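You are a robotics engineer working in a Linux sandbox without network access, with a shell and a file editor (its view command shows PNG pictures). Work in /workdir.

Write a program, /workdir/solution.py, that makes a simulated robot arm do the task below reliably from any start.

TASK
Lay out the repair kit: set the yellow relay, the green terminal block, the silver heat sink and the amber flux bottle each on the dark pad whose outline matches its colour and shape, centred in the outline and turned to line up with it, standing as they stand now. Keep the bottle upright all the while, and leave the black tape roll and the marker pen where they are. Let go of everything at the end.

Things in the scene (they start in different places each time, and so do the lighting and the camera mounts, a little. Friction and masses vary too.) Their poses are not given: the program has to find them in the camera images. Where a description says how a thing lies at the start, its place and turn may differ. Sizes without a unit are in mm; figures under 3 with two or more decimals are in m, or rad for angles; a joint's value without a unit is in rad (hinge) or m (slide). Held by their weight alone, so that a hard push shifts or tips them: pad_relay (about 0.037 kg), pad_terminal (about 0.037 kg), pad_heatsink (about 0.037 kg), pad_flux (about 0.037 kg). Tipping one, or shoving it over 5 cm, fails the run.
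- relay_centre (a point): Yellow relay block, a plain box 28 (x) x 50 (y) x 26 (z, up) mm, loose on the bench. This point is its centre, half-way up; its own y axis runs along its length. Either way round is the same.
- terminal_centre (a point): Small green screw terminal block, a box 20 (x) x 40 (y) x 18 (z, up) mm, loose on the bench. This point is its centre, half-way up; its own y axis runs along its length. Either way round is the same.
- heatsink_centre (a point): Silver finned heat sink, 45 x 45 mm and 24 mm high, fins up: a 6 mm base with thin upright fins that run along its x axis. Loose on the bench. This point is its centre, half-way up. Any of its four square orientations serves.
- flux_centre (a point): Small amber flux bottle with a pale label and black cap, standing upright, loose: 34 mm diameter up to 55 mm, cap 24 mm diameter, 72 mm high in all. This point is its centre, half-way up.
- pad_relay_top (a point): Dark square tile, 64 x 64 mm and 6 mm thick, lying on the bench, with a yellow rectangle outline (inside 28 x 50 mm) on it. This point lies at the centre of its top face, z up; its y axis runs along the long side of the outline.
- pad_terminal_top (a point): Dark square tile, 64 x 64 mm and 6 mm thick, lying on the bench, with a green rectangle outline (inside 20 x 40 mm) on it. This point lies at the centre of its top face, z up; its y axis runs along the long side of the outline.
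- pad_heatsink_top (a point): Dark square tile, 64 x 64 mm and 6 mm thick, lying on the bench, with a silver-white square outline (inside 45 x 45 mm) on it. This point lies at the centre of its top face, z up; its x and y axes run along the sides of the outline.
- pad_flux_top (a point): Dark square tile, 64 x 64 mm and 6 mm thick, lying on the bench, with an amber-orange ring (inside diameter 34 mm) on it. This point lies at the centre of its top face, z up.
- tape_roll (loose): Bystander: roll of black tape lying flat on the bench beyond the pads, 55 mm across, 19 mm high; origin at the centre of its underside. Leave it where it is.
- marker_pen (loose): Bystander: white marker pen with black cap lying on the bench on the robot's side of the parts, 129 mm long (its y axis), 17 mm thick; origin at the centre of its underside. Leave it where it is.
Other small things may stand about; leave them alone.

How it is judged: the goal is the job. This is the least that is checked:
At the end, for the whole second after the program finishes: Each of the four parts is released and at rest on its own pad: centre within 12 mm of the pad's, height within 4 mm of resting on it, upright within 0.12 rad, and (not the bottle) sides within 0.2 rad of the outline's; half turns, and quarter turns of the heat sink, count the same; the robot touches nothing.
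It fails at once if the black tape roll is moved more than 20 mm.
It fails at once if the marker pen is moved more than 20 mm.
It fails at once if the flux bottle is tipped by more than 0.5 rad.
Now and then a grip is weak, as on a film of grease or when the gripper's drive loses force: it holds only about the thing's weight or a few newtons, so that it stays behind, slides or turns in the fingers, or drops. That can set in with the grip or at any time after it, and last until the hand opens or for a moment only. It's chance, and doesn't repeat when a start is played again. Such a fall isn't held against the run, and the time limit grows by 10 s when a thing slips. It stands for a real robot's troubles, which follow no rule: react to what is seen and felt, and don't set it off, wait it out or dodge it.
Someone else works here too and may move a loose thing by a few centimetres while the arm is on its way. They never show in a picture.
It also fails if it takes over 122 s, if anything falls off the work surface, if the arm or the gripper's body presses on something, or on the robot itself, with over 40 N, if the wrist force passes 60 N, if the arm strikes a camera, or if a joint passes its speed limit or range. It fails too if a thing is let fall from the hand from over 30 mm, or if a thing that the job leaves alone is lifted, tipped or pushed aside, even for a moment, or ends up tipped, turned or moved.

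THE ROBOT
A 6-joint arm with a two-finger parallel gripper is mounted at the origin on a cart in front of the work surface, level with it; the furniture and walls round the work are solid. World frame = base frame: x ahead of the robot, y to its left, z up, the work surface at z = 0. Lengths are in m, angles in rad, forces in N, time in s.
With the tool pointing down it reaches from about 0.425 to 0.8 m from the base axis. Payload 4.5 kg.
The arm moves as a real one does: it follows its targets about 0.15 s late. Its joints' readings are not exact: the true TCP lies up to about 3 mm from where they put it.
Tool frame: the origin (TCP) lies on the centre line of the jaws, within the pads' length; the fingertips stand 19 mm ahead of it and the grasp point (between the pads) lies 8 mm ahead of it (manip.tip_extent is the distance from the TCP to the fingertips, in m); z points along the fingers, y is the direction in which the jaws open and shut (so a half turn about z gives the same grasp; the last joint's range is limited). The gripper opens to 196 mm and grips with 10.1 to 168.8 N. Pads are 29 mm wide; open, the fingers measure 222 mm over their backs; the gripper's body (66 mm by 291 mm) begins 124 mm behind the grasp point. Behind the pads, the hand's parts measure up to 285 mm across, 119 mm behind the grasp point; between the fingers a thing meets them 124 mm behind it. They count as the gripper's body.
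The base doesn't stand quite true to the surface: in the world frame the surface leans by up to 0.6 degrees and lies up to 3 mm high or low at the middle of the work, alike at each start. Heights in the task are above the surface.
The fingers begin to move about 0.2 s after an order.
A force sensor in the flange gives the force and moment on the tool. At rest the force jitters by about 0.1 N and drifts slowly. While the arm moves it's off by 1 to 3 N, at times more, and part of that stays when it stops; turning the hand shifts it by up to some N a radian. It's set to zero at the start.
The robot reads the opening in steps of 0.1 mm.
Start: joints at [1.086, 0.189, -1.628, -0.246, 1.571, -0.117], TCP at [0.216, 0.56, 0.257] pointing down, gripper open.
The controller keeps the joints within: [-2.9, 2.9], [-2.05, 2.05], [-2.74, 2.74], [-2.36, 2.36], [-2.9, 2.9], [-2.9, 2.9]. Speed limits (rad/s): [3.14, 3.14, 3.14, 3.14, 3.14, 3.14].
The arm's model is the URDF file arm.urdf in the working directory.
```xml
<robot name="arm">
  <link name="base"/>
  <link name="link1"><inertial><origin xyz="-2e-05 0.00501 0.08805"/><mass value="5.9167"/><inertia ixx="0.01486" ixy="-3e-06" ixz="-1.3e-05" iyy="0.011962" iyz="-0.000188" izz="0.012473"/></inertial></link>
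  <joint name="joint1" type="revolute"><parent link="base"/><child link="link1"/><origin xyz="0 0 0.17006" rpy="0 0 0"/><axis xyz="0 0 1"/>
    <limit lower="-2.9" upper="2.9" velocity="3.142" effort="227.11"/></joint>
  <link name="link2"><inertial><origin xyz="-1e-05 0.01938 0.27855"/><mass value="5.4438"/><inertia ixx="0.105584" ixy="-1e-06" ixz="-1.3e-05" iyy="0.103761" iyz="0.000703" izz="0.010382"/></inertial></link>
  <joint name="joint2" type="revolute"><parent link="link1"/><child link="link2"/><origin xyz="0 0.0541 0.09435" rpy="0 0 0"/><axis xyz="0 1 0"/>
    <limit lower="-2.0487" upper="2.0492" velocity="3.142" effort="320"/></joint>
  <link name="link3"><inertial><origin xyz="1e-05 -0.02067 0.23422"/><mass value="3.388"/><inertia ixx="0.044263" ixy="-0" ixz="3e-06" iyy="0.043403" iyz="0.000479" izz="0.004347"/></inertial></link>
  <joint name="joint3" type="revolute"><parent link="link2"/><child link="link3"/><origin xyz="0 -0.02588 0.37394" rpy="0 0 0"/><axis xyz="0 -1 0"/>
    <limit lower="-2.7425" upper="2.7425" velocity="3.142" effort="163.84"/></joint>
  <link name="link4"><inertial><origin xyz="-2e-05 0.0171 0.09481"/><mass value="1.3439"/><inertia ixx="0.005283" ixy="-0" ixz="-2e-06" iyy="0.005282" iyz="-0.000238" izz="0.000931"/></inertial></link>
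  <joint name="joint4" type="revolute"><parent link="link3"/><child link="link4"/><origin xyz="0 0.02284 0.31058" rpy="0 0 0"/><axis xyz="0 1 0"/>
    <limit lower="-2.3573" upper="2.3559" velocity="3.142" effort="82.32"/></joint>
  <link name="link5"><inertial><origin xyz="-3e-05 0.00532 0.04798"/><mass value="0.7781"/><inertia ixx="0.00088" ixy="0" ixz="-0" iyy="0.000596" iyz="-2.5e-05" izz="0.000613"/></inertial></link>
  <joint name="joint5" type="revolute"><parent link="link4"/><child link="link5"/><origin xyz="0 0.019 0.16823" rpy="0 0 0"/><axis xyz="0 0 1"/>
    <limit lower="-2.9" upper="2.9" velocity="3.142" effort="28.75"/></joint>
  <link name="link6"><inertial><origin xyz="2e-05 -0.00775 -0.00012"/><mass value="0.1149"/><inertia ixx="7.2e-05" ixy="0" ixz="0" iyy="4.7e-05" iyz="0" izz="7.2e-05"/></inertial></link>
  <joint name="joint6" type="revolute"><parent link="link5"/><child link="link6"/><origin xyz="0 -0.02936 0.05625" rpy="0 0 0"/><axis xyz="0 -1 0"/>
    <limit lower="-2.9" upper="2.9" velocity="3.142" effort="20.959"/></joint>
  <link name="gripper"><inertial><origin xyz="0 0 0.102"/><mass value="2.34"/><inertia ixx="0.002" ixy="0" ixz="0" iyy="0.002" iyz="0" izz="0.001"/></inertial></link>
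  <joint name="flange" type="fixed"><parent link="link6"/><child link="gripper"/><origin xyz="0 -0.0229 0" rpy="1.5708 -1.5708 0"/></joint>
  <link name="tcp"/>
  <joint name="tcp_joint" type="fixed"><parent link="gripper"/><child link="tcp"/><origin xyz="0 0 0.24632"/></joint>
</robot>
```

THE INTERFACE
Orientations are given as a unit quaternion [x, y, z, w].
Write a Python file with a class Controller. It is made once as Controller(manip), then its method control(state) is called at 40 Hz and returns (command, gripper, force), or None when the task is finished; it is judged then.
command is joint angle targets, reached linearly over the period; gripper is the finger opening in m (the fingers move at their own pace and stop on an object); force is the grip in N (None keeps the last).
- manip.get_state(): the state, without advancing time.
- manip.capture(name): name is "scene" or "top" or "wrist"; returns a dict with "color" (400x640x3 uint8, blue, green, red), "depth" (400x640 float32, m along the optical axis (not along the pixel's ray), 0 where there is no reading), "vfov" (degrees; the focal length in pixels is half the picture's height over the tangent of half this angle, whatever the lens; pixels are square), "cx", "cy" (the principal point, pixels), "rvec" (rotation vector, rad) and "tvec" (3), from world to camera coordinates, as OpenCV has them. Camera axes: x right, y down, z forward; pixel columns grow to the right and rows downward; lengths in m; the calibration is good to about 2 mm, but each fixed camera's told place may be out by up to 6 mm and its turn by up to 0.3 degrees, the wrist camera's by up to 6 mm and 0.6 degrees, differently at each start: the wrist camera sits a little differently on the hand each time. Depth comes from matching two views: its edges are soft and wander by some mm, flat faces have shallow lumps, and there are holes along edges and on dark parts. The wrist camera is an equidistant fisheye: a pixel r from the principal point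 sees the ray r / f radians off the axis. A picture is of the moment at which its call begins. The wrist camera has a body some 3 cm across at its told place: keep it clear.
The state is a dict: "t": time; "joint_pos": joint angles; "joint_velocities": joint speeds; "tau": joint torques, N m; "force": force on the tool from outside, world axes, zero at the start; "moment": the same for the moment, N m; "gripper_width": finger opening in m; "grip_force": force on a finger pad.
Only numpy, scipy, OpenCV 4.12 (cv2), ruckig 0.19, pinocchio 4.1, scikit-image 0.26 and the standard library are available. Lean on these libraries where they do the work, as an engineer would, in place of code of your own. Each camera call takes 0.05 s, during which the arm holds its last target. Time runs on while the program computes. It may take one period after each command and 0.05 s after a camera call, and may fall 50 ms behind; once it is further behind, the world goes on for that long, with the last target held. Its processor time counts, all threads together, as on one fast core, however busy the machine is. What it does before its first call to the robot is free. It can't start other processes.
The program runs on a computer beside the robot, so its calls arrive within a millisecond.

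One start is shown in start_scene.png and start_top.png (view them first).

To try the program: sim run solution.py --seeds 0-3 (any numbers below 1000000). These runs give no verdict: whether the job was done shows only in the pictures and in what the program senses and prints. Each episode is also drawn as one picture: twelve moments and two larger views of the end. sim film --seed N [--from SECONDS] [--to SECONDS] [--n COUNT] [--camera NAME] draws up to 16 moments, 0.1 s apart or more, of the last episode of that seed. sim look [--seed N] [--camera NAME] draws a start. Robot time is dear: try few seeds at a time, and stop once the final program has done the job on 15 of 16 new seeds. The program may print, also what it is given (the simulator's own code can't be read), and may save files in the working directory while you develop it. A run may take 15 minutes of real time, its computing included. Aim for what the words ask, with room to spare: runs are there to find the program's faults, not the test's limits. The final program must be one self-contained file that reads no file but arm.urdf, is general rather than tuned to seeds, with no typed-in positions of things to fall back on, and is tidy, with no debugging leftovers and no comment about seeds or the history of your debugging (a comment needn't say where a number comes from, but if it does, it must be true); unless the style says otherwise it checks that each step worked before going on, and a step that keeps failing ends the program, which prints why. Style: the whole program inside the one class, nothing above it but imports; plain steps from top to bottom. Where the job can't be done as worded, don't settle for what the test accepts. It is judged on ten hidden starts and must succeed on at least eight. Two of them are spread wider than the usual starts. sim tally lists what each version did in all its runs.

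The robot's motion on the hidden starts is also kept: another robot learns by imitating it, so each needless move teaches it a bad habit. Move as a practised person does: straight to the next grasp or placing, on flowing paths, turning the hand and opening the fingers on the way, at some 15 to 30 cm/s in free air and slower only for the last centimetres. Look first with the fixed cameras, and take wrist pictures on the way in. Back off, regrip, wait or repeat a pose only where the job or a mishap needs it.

View /workdir/start_scene.png

View /workdir/start_top.png

```bash
cd /workdir; ls -la; cat arm.urdf | head -50; sim --help; sim run --help; sim look --help; sim film --help; nproc; python3 -V
```

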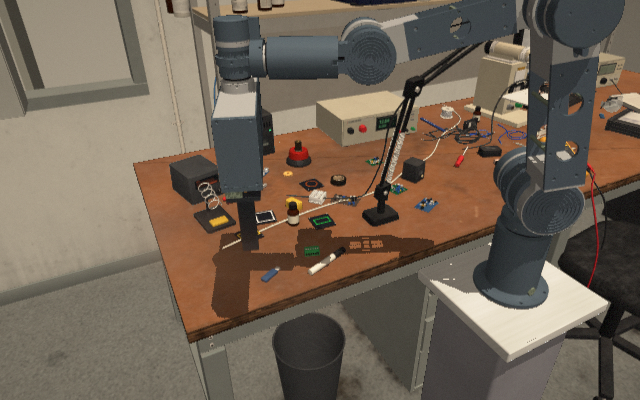

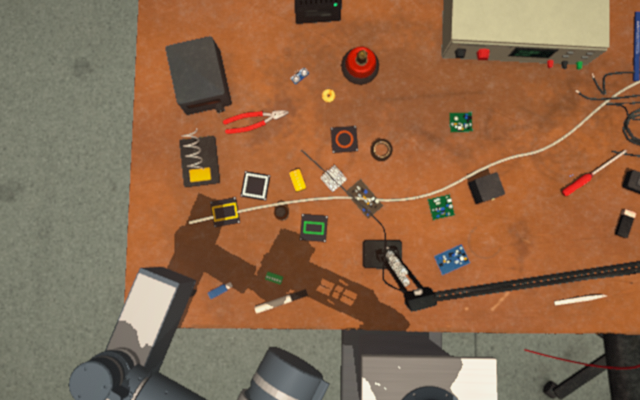

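```text
total 744
drwxr-xr-x  3 agent agent   4096 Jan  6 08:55 .
drwxr-xr-x 23 root  root    4096 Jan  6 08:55 ..
-rw-r--r--  1 agent agent   3059 Jan  1  1970 arm.urdf
drwxr-xr-x  2 agent agent   4096 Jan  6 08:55 pics
-rw-r--r--  1 agent agent 410472 Jan  1  1970 start_scene.png
-rw-r--r--  1 agent agent 331652 Jan  1  1970 start_top.png
<robot name="arm">
  <link name="base"/>
  <link name="link1"><inertial><origin xyz="-2e-05 0.00501 0.08805"/><mass value="5.9167"/><inertia ixx="0.01486" ixy="-3e-06" ixz="-1.3e-05" iyy="0.011962" iyz="-0.000188" izz="0.012473"/></inertial></link>
  <joint name="joint1" type="revolute"><parent link="base"/><child link="link1"/><origin xyz="0 0 0.17006" rpy="0 0 0"/><axis xyz="0 0 1"/>
    <limit lower="-2.9" upper="2.9" velocity="3.142" effort="227.11"/></joint>
  <link name="link2"><inertial><origin xyz="-1e-05 0.01938 0.27855"/><mass value="5.4438"/><inertia ixx="0.105584" ixy="-1e-06" ixz="-1.3e-05" iyy="0.103761" iyz="0.000703" izz="0.010382"/></inertial></link>
  <joint name="joint2" type="revolute"><parent link="link1"/><child link="link2"/><origin xyz="0 0.0541 0.09435" rpy="0 0 0"/><axis xyz="0 1 0"/>
    <limit lower="-2.0487" upper="2.0492" velocity="3.142" effort="320"/></joint>
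  <link name="link3"><inertial><origin xyz="1e-05 -0.02067 0.23422"/><mass value="3.388"/><inertia ixx="0.044263" ixy="-0" ixz="3e-06" iyy="0.043403" iyz="0.000479" izz="0.004347"/></inertial></link>
  <joint name="joint3" type="revolute"><parent link="link2"/><child link="link3"/><origin xyz="0 -0.02588 0.37394" rpy="0 0 0"/><axis xyz="0 -1 0"/>
    <limit lower="-2.7425" upper="2.7425" velocity="3.142" effort="163.84"/></joint>
  <link name="link4"><inertial><origin xyz="-2e-05 0.0171 0.09481"/><mass value="1.3439"/><inertia ixx="0.005283" ixy="-0" ixz="-2e-06" iyy="0.005282" iyz="-0.000238" izz="0.000931"/></inertial></link>
  <joint name="joint4" type="revolute"><parent link="link3"/><child link="link4"/><origin xyz="0 0.02284 0.31058" rpy="0 0 0"/><axis xyz="0 1 0"/>
    <limit lower="-2.3573" upper="2.3559" velocity="3.142" effort="82.32"/></joint>
  <link name="link5"><inertial><origin xyz="-3e-05 0.00532 0.04798"/><mass value="0.7781"/><inertia ixx="0.00088" ixy="0" ixz="-0" iyy="0.000596" iyz="-2.5e-05" izz="0.000613"/></inertial></link>
  <joint name="joint5" type="revolute"><parent link="link4"/><child link="link5"/><origin xyz="0 0.019 0.16823" rpy="0 0 0"/><axis xyz="0 0 1"/>
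    <limit lower="-2.9" upper="2.9" velocity="3.142" effort="28.75"/></joint>
  <link name="link6"><inertial><origin xyz="2e-05 -0.00775 -0.00012"/><mass value="0.1149"/><inertia ixx="7.2e-05" ixy="0" ixz="0" iyy="4.7e-05" iyz="0" izz="7.2e-05"/></inertial></link>
  <joint name="joint6" type="revolute"><parent link="link5"/><child link="link6"/><origin xyz="0 -0.02936 0.05625" rpy="0 0 0"/><axis xyz="0 -1 0"/>
    <limit lower="-2.9" upper="2.9" velocity="3.142" effort="20.959"/></joint>
  <link name="gripper"><inertial><origin xyz="0 0 0.102"/><mass value="2.34"/><inertia ixx="0.002" ixy="0" ixz="0" iyy="0.002" iyz="0" izz="0.001"/></inertial></link>
  <joint name="flange" type="fixed"><parent link="link6"/><child link="gripper"/><origin xyz="0 -0.0229 0" rpy="1.5708 -1.5708 0"/></joint>
  <link name="tcp"/>
  <joint name="tcp_joint" type="fixed"><parent link="gripper"/><child link="tcp"/><origin xyz="0 0 0.24632"/></joint>
</robot>usage: sim [-h] {run,look,film,tally} ...

positional arguments:
  {run,look,film,tally}

options:
  -h, --help            show this help message and exit
usage: sim run [-h] [--seeds SEEDS] [--film] program

positional arguments:
  program

options:
  -h, --help     show this help message and exit
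  --seeds SEEDS
  --film
usage: sim look [-h] [--seed SEED] [--camera CAMERA]

options:
  -h, --help       show this help message and exit
  --seed SEED
  --camera CAMERA
usage: sim film [-h] [--seed SEED] [--from START] [--to STOP] [--n N]
                [--camera CAMERA]

options:
  -h, --help       show this help message and exit
  --seed SEED
  --from START
  --to STOP
  --n N
  --camera CAMERA
4
Python 3.13.15
```

```bash
cd /workdir; for s in 0 1 2 3; do sim look --seed $s --camera top; done; sim look --seed 0 --camera wrist; ls pics; sim tally
```

```text
picture: /workdir/pics/look_1.png
picture: /workdir/pics/look_2.png
picture: /workdir/pics/look_3.png
picture: /workdir/pics/look_4.png
picture: /workdir/pics/look_5.png
look_1.png
look_2.png
look_3.png
look_4.png
look_5.png
no runs yet
```

```bash
cd /workdir; python3 -c "
import cv2,numpy as np
ims=[cv2.imread(f'pics/look_{i}.png') for i in range(1,5)]
print(ims[0].shape)
cv2.imwrite('m.png',np.vstack([np.hstack(ims[:2]),np.hstack(ims[2:])]))"
```

View /workdir/m.png

View /workdir/pics/look_5.png

```text
(400, 640, 3)
```

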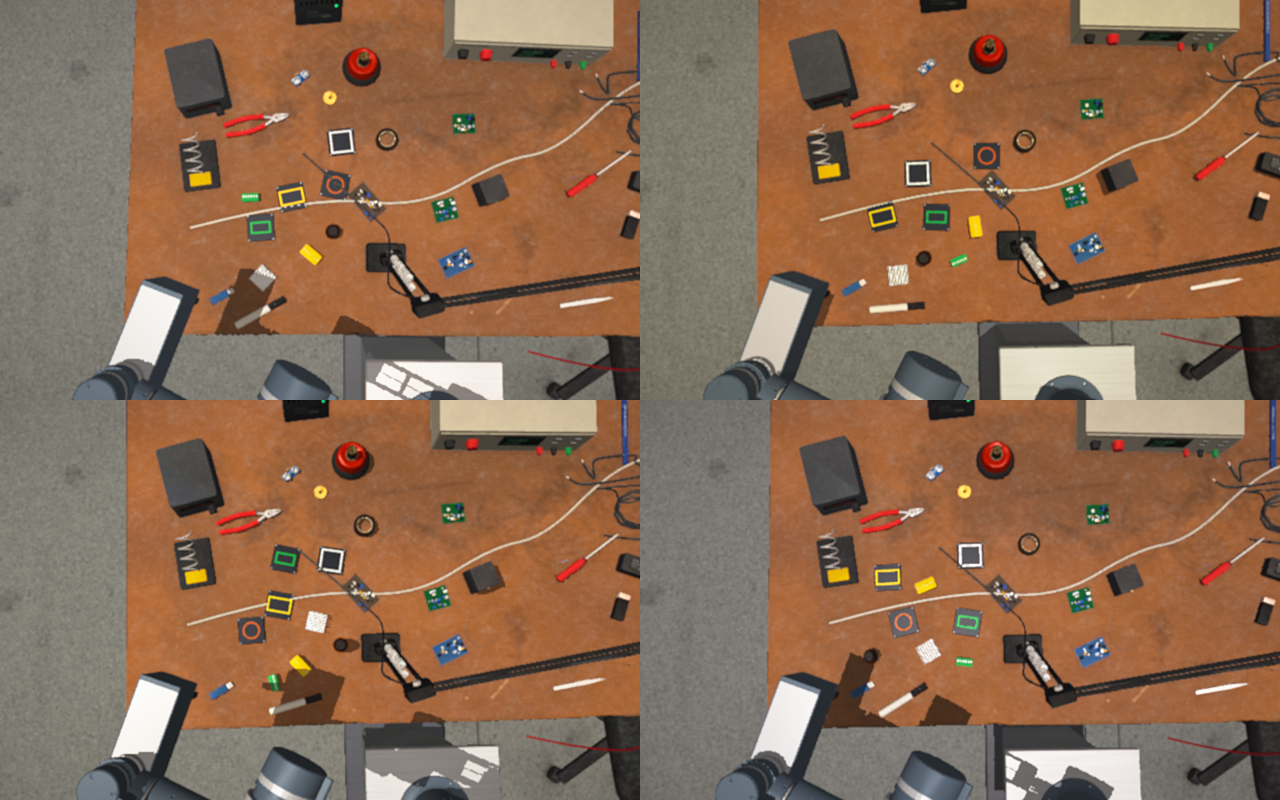

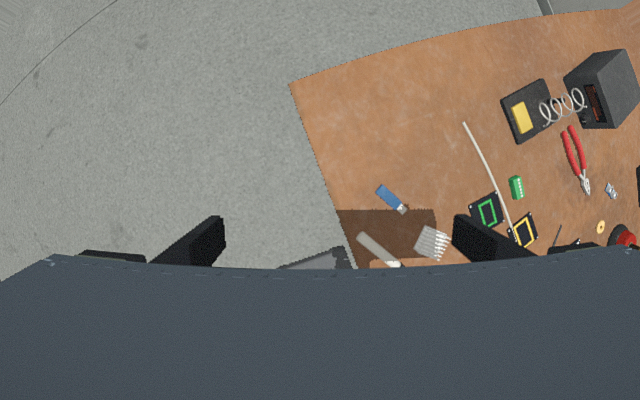

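```bash
cd /workdir; mkdir -p data; cat > grab.py <<'E'
import pickle, os, time, numpy as np
class Controller:
    def __init__(s, manip):
        s.m=manip
    def control(s, st):
        d={n:s.m.capture(n) for n in ('scene','top','wrist')}
        d['top2']=s.m.capture('top')
        d['state']=st
        n=len(os.listdir('data'))
        pickle.dump(d,open(f'data/g{n:03d}.pkl','wb'))
        print(n, st, s.m.tip_extent, [a for a in dir(s.m) if not a.startswith('_')])
        return None
E
time sim run grab.py --seeds 0-7; ls data pics
```

```text
seed 0: ran (1.5 s)
  peaks (forces smoothed over 0.04 s; joint_speed as a share of its limit): {'wrist_N': 0.05, 'joint_speed': 0.0}
  printed:
    0 {'t': 0.0, 'joint_pos': array([ 1.08597266,  0.18926484, -1.62871792, -0.24561205,  1.57080225,
           -0.11707372]), 'joint_velocities': array([ 4.94868531e-04, -3.09760294e-04, -9.86638040e-05,  4.63895156e-05,
           -8.69627891e-04,  7.72070345e-05]), 'tau': array([-8.38538970e-02, -3.71599293e+01,  2.92438996e+01, -8.20886035e+00,
           -1.68024679e-02,  2.85927683e-03]), 'force': array([0., 0., 0.]), 'moment': array([-5.57705091e-05, -7.84708880e-04,  4.74678562e-04]), 'grip_force': 0.0, 'gripper_width': 0.196524} 0.019 ['PlanningError', 'capture', 'get_state', 'tip_extent']
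seed 1: ran (1.5 s)
  peaks (forces smoothed over 0.04 s; joint_speed as a share of its limit): {'wrist_N': 0.05, 'joint_speed': 0.0}
  printed:
    3 {'t': 0.0, 'joint_pos': array([ 1.08600694,  0.18929625, -1.62876573, -0.24564617,  1.57081194,
           -0.11698305]), 'joint_velocities': array([-1.23796900e-04,  1.26355688e-04,  3.32868672e-05,  3.81496976e-04,
            8.51924892e-04,  8.57820735e-04]), 'tau': array([-8.23057451e-02, -3.71692910e+01,  2.92474331e+01, -8.20780013e+00,
           -8.91343021e-03,  6.65182564e-03]), 'force': array([0., 0., 0.]), 'moment': array([0.00909522, 0.00606313, 0.00342718]), 'grip_force': 0.0, 'gripper_width': 0.196524} 0.019 ['PlanningError', 'capture', 'get_state', 'tip_extent']
seed 2: ran (1.5 s)
  peaks (forces smoothed over 0.04 s; joint_speed as a share of its limit): {'wrist_N': 0.05, 'joint_speed': 0.0}
  printed:
    1 {'t': 0.0, 'joint_pos': array([ 1.08605308,  0.18929742, -1.62874368, -0.24561524,  1.57077464,
           -0.11695555]), 'joint_velocities': array([-0.00023536, -0.00043221,  0.00136617,  0.00074152,  0.00041843,
           -0.00058063]), 'tau': array([-8.38282503e-02, -3.71755840e+01,  2.92436206e+01, -8.20900267e+00,
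           -1.61546721e-02, -5.13896741e-03]), 'force': array([0., 0., 0.]), 'moment': array([-0.00013962,  0.00132134,  0.00099641]), 'grip_force': 0.0, 'gripper_width': 0.196524} 0.019 ['PlanningError', 'capture', 'get_state', 'tip_extent']
seed 3: ran (1.5 s)
  peaks (forces smoothed over 0.04 s; joint_speed as a share of its limit): {'wrist_N': 0.05, 'joint_speed': 0.0}
  printed:
    2 {'t': 0.0, 'joint_pos': array([ 1.08601983,  0.18929126, -1.62877792, -0.24561914,  1.57085807,
           -0.11700111]), 'joint_velocities': array([-0.0003827 ,  0.00041565,  0.00089516,  0.00091961, -0.0003004 ,
           -0.00037053]), 'tau': array([-8.98034867e-02, -3.71861569e+01,  2.92420123e+01, -8.20099324e+00,
           -1.27857806e-02, -1.02018691e-03]), 'force': array([0., 0., 0.]), 'moment': array([-0.00716016,  0.00112148,  0.00545837]), 'grip_force': 0.0, 'gripper_width': 0.196524} 0.019 ['PlanningError', 'capture', 'get_state', 'tip_extent']
seed 4: ran (1.5 s)
  peaks (forces smoothed over 0.04 s; joint_speed as a share of its limit): {'wrist_N': 0.05, 'joint_speed': 0.0}
  printed:
    4 {'t': 0.0, 'joint_pos': array([ 1.08601501,  0.18929769, -1.62875336, -0.24559165,  1.57081909,
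           -0.11700345]), 'joint_velocities': array([-5.02821379e-05,  1.80498750e-04,  5.42784539e-04,  1.93917377e-05,
           -5.36581255e-04,  2.90017590e-04]), 'tau': array([-8.50732932e-02, -3.71811232e+01,  2.92419803e+01, -8.20617155e+00,
           -2.25393094e-02, -3.90309788e-03]), 'force': array([0., 0., 0.]), 'moment': array([ 0.00127016, -0.00237562,  0.01111672]), 'grip_force': 0.0, 'gripper_width': 0.196524} 0.019 ['PlanningError', 'capture', 'get_state', 'tip_extent']
seed 5: ran (1.5 s)
  peaks (forces smoothed over 0.04 s; joint_speed as a share of its limit): {'wrist_N': 0.05, 'joint_speed': 0.0}
  printed:
    5 {'t': 0.0, 'joint_pos': array([ 1.08602241,  0.18926135, -1.62876227, -0.24567141,  1.5708256 ,
           -0.11704652]), 'joint_velocities': array([ 2.90596044e-04,  9.12832394e-04,  3.61091284e-04, -3.79766939e-04,
            1.52068598e-04,  6.31406250e-05]), 'tau': array([-8.43671277e-02, -3.71942078e+01,  2.92348296e+01, -8.20288105e+00,
           -2.44554224e-02,  3.32733160e-03]), 'force': array([0., 0., 0.]), 'moment': array([-0.01069863, -0.00376283, -0.00091274]), 'grip_force': 0.0, 'gripper_width': 0.196524} 0.019 ['PlanningError', 'capture', 'get_state', 'tip_extent']
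seed 6: ran (1.5 s)
  peaks (forces smoothed over 0.04 s; joint_speed as a share of its limit): {'wrist_N': 0.05, 'joint_speed': 0.0}
  printed:
    6 {'t': 0.0, 'joint_pos': array([ 1.08596958,  0.18925572, -1.62876351, -0.24563385,  1.57076325,
           -0.11696147]), 'joint_velocities': array([-4.36144040e-04,  7.39981120e-04,  8.63161642e-04, -5.12472885e-05,
           -4.10273602e-04,  3.56761409e-04]), 'tau': array([-8.72932604e-02, -3.71818767e+01,  2.92431483e+01, -8.19948126e+00,
           -9.32223586e-03,  3.19595457e-03]), 'force': array([0., 0., 0.]), 'moment': array([ 0.00132328, -0.00715969,  0.00493687]), 'grip_force': 0.0, 'gripper_width': 0.196524} 0.019 ['PlanningError', 'capture', 'get_state', 'tip_extent']
seed 7: ran (1.5 s)
  peaks (forces smoothed over 0.04 s; joint_speed as a share of its limit): {'wrist_N': 0.05, 'joint_speed': 0.0}
  printed:
    7 {'t': 0.0, 'joint_pos': array([ 1.08598214,  0.18929886, -1.62877081, -0.24568458,  1.57081936,
           -0.11703542]), 'joint_velocities': array([-3.09256280e-04,  2.44314853e-06,  8.44523148e-04,  4.99300858e-04,
            6.18167638e-04, -4.39930089e-04]), 'tau': array([-8.52586692e-02, -3.71738276e+01,  2.92373618e+01, -8.19267282e+00,
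           -2.16249783e-02, -9.92473530e-03]), 'force': array([0., 0., 0.]), 'moment': array([ 0.00843716, -0.00294084, -0.00779006]), 'grip_force': 0.0, 'gripper_width': 0.196524} 0.019 ['PlanningError', 'capture', 'get_state', 'tip_extent']
8 run
data:
g000.pkl
g001.pkl
g002.pkl
g003.pkl
g004.pkl
g005.pkl
g006.pkl
g007.pkl

pics:
look_1.png
look_2.png
look_3.png
look_4.png
look_5.png

real	0m12.486s
user	0m0.021s
sys	0m0.012s
```

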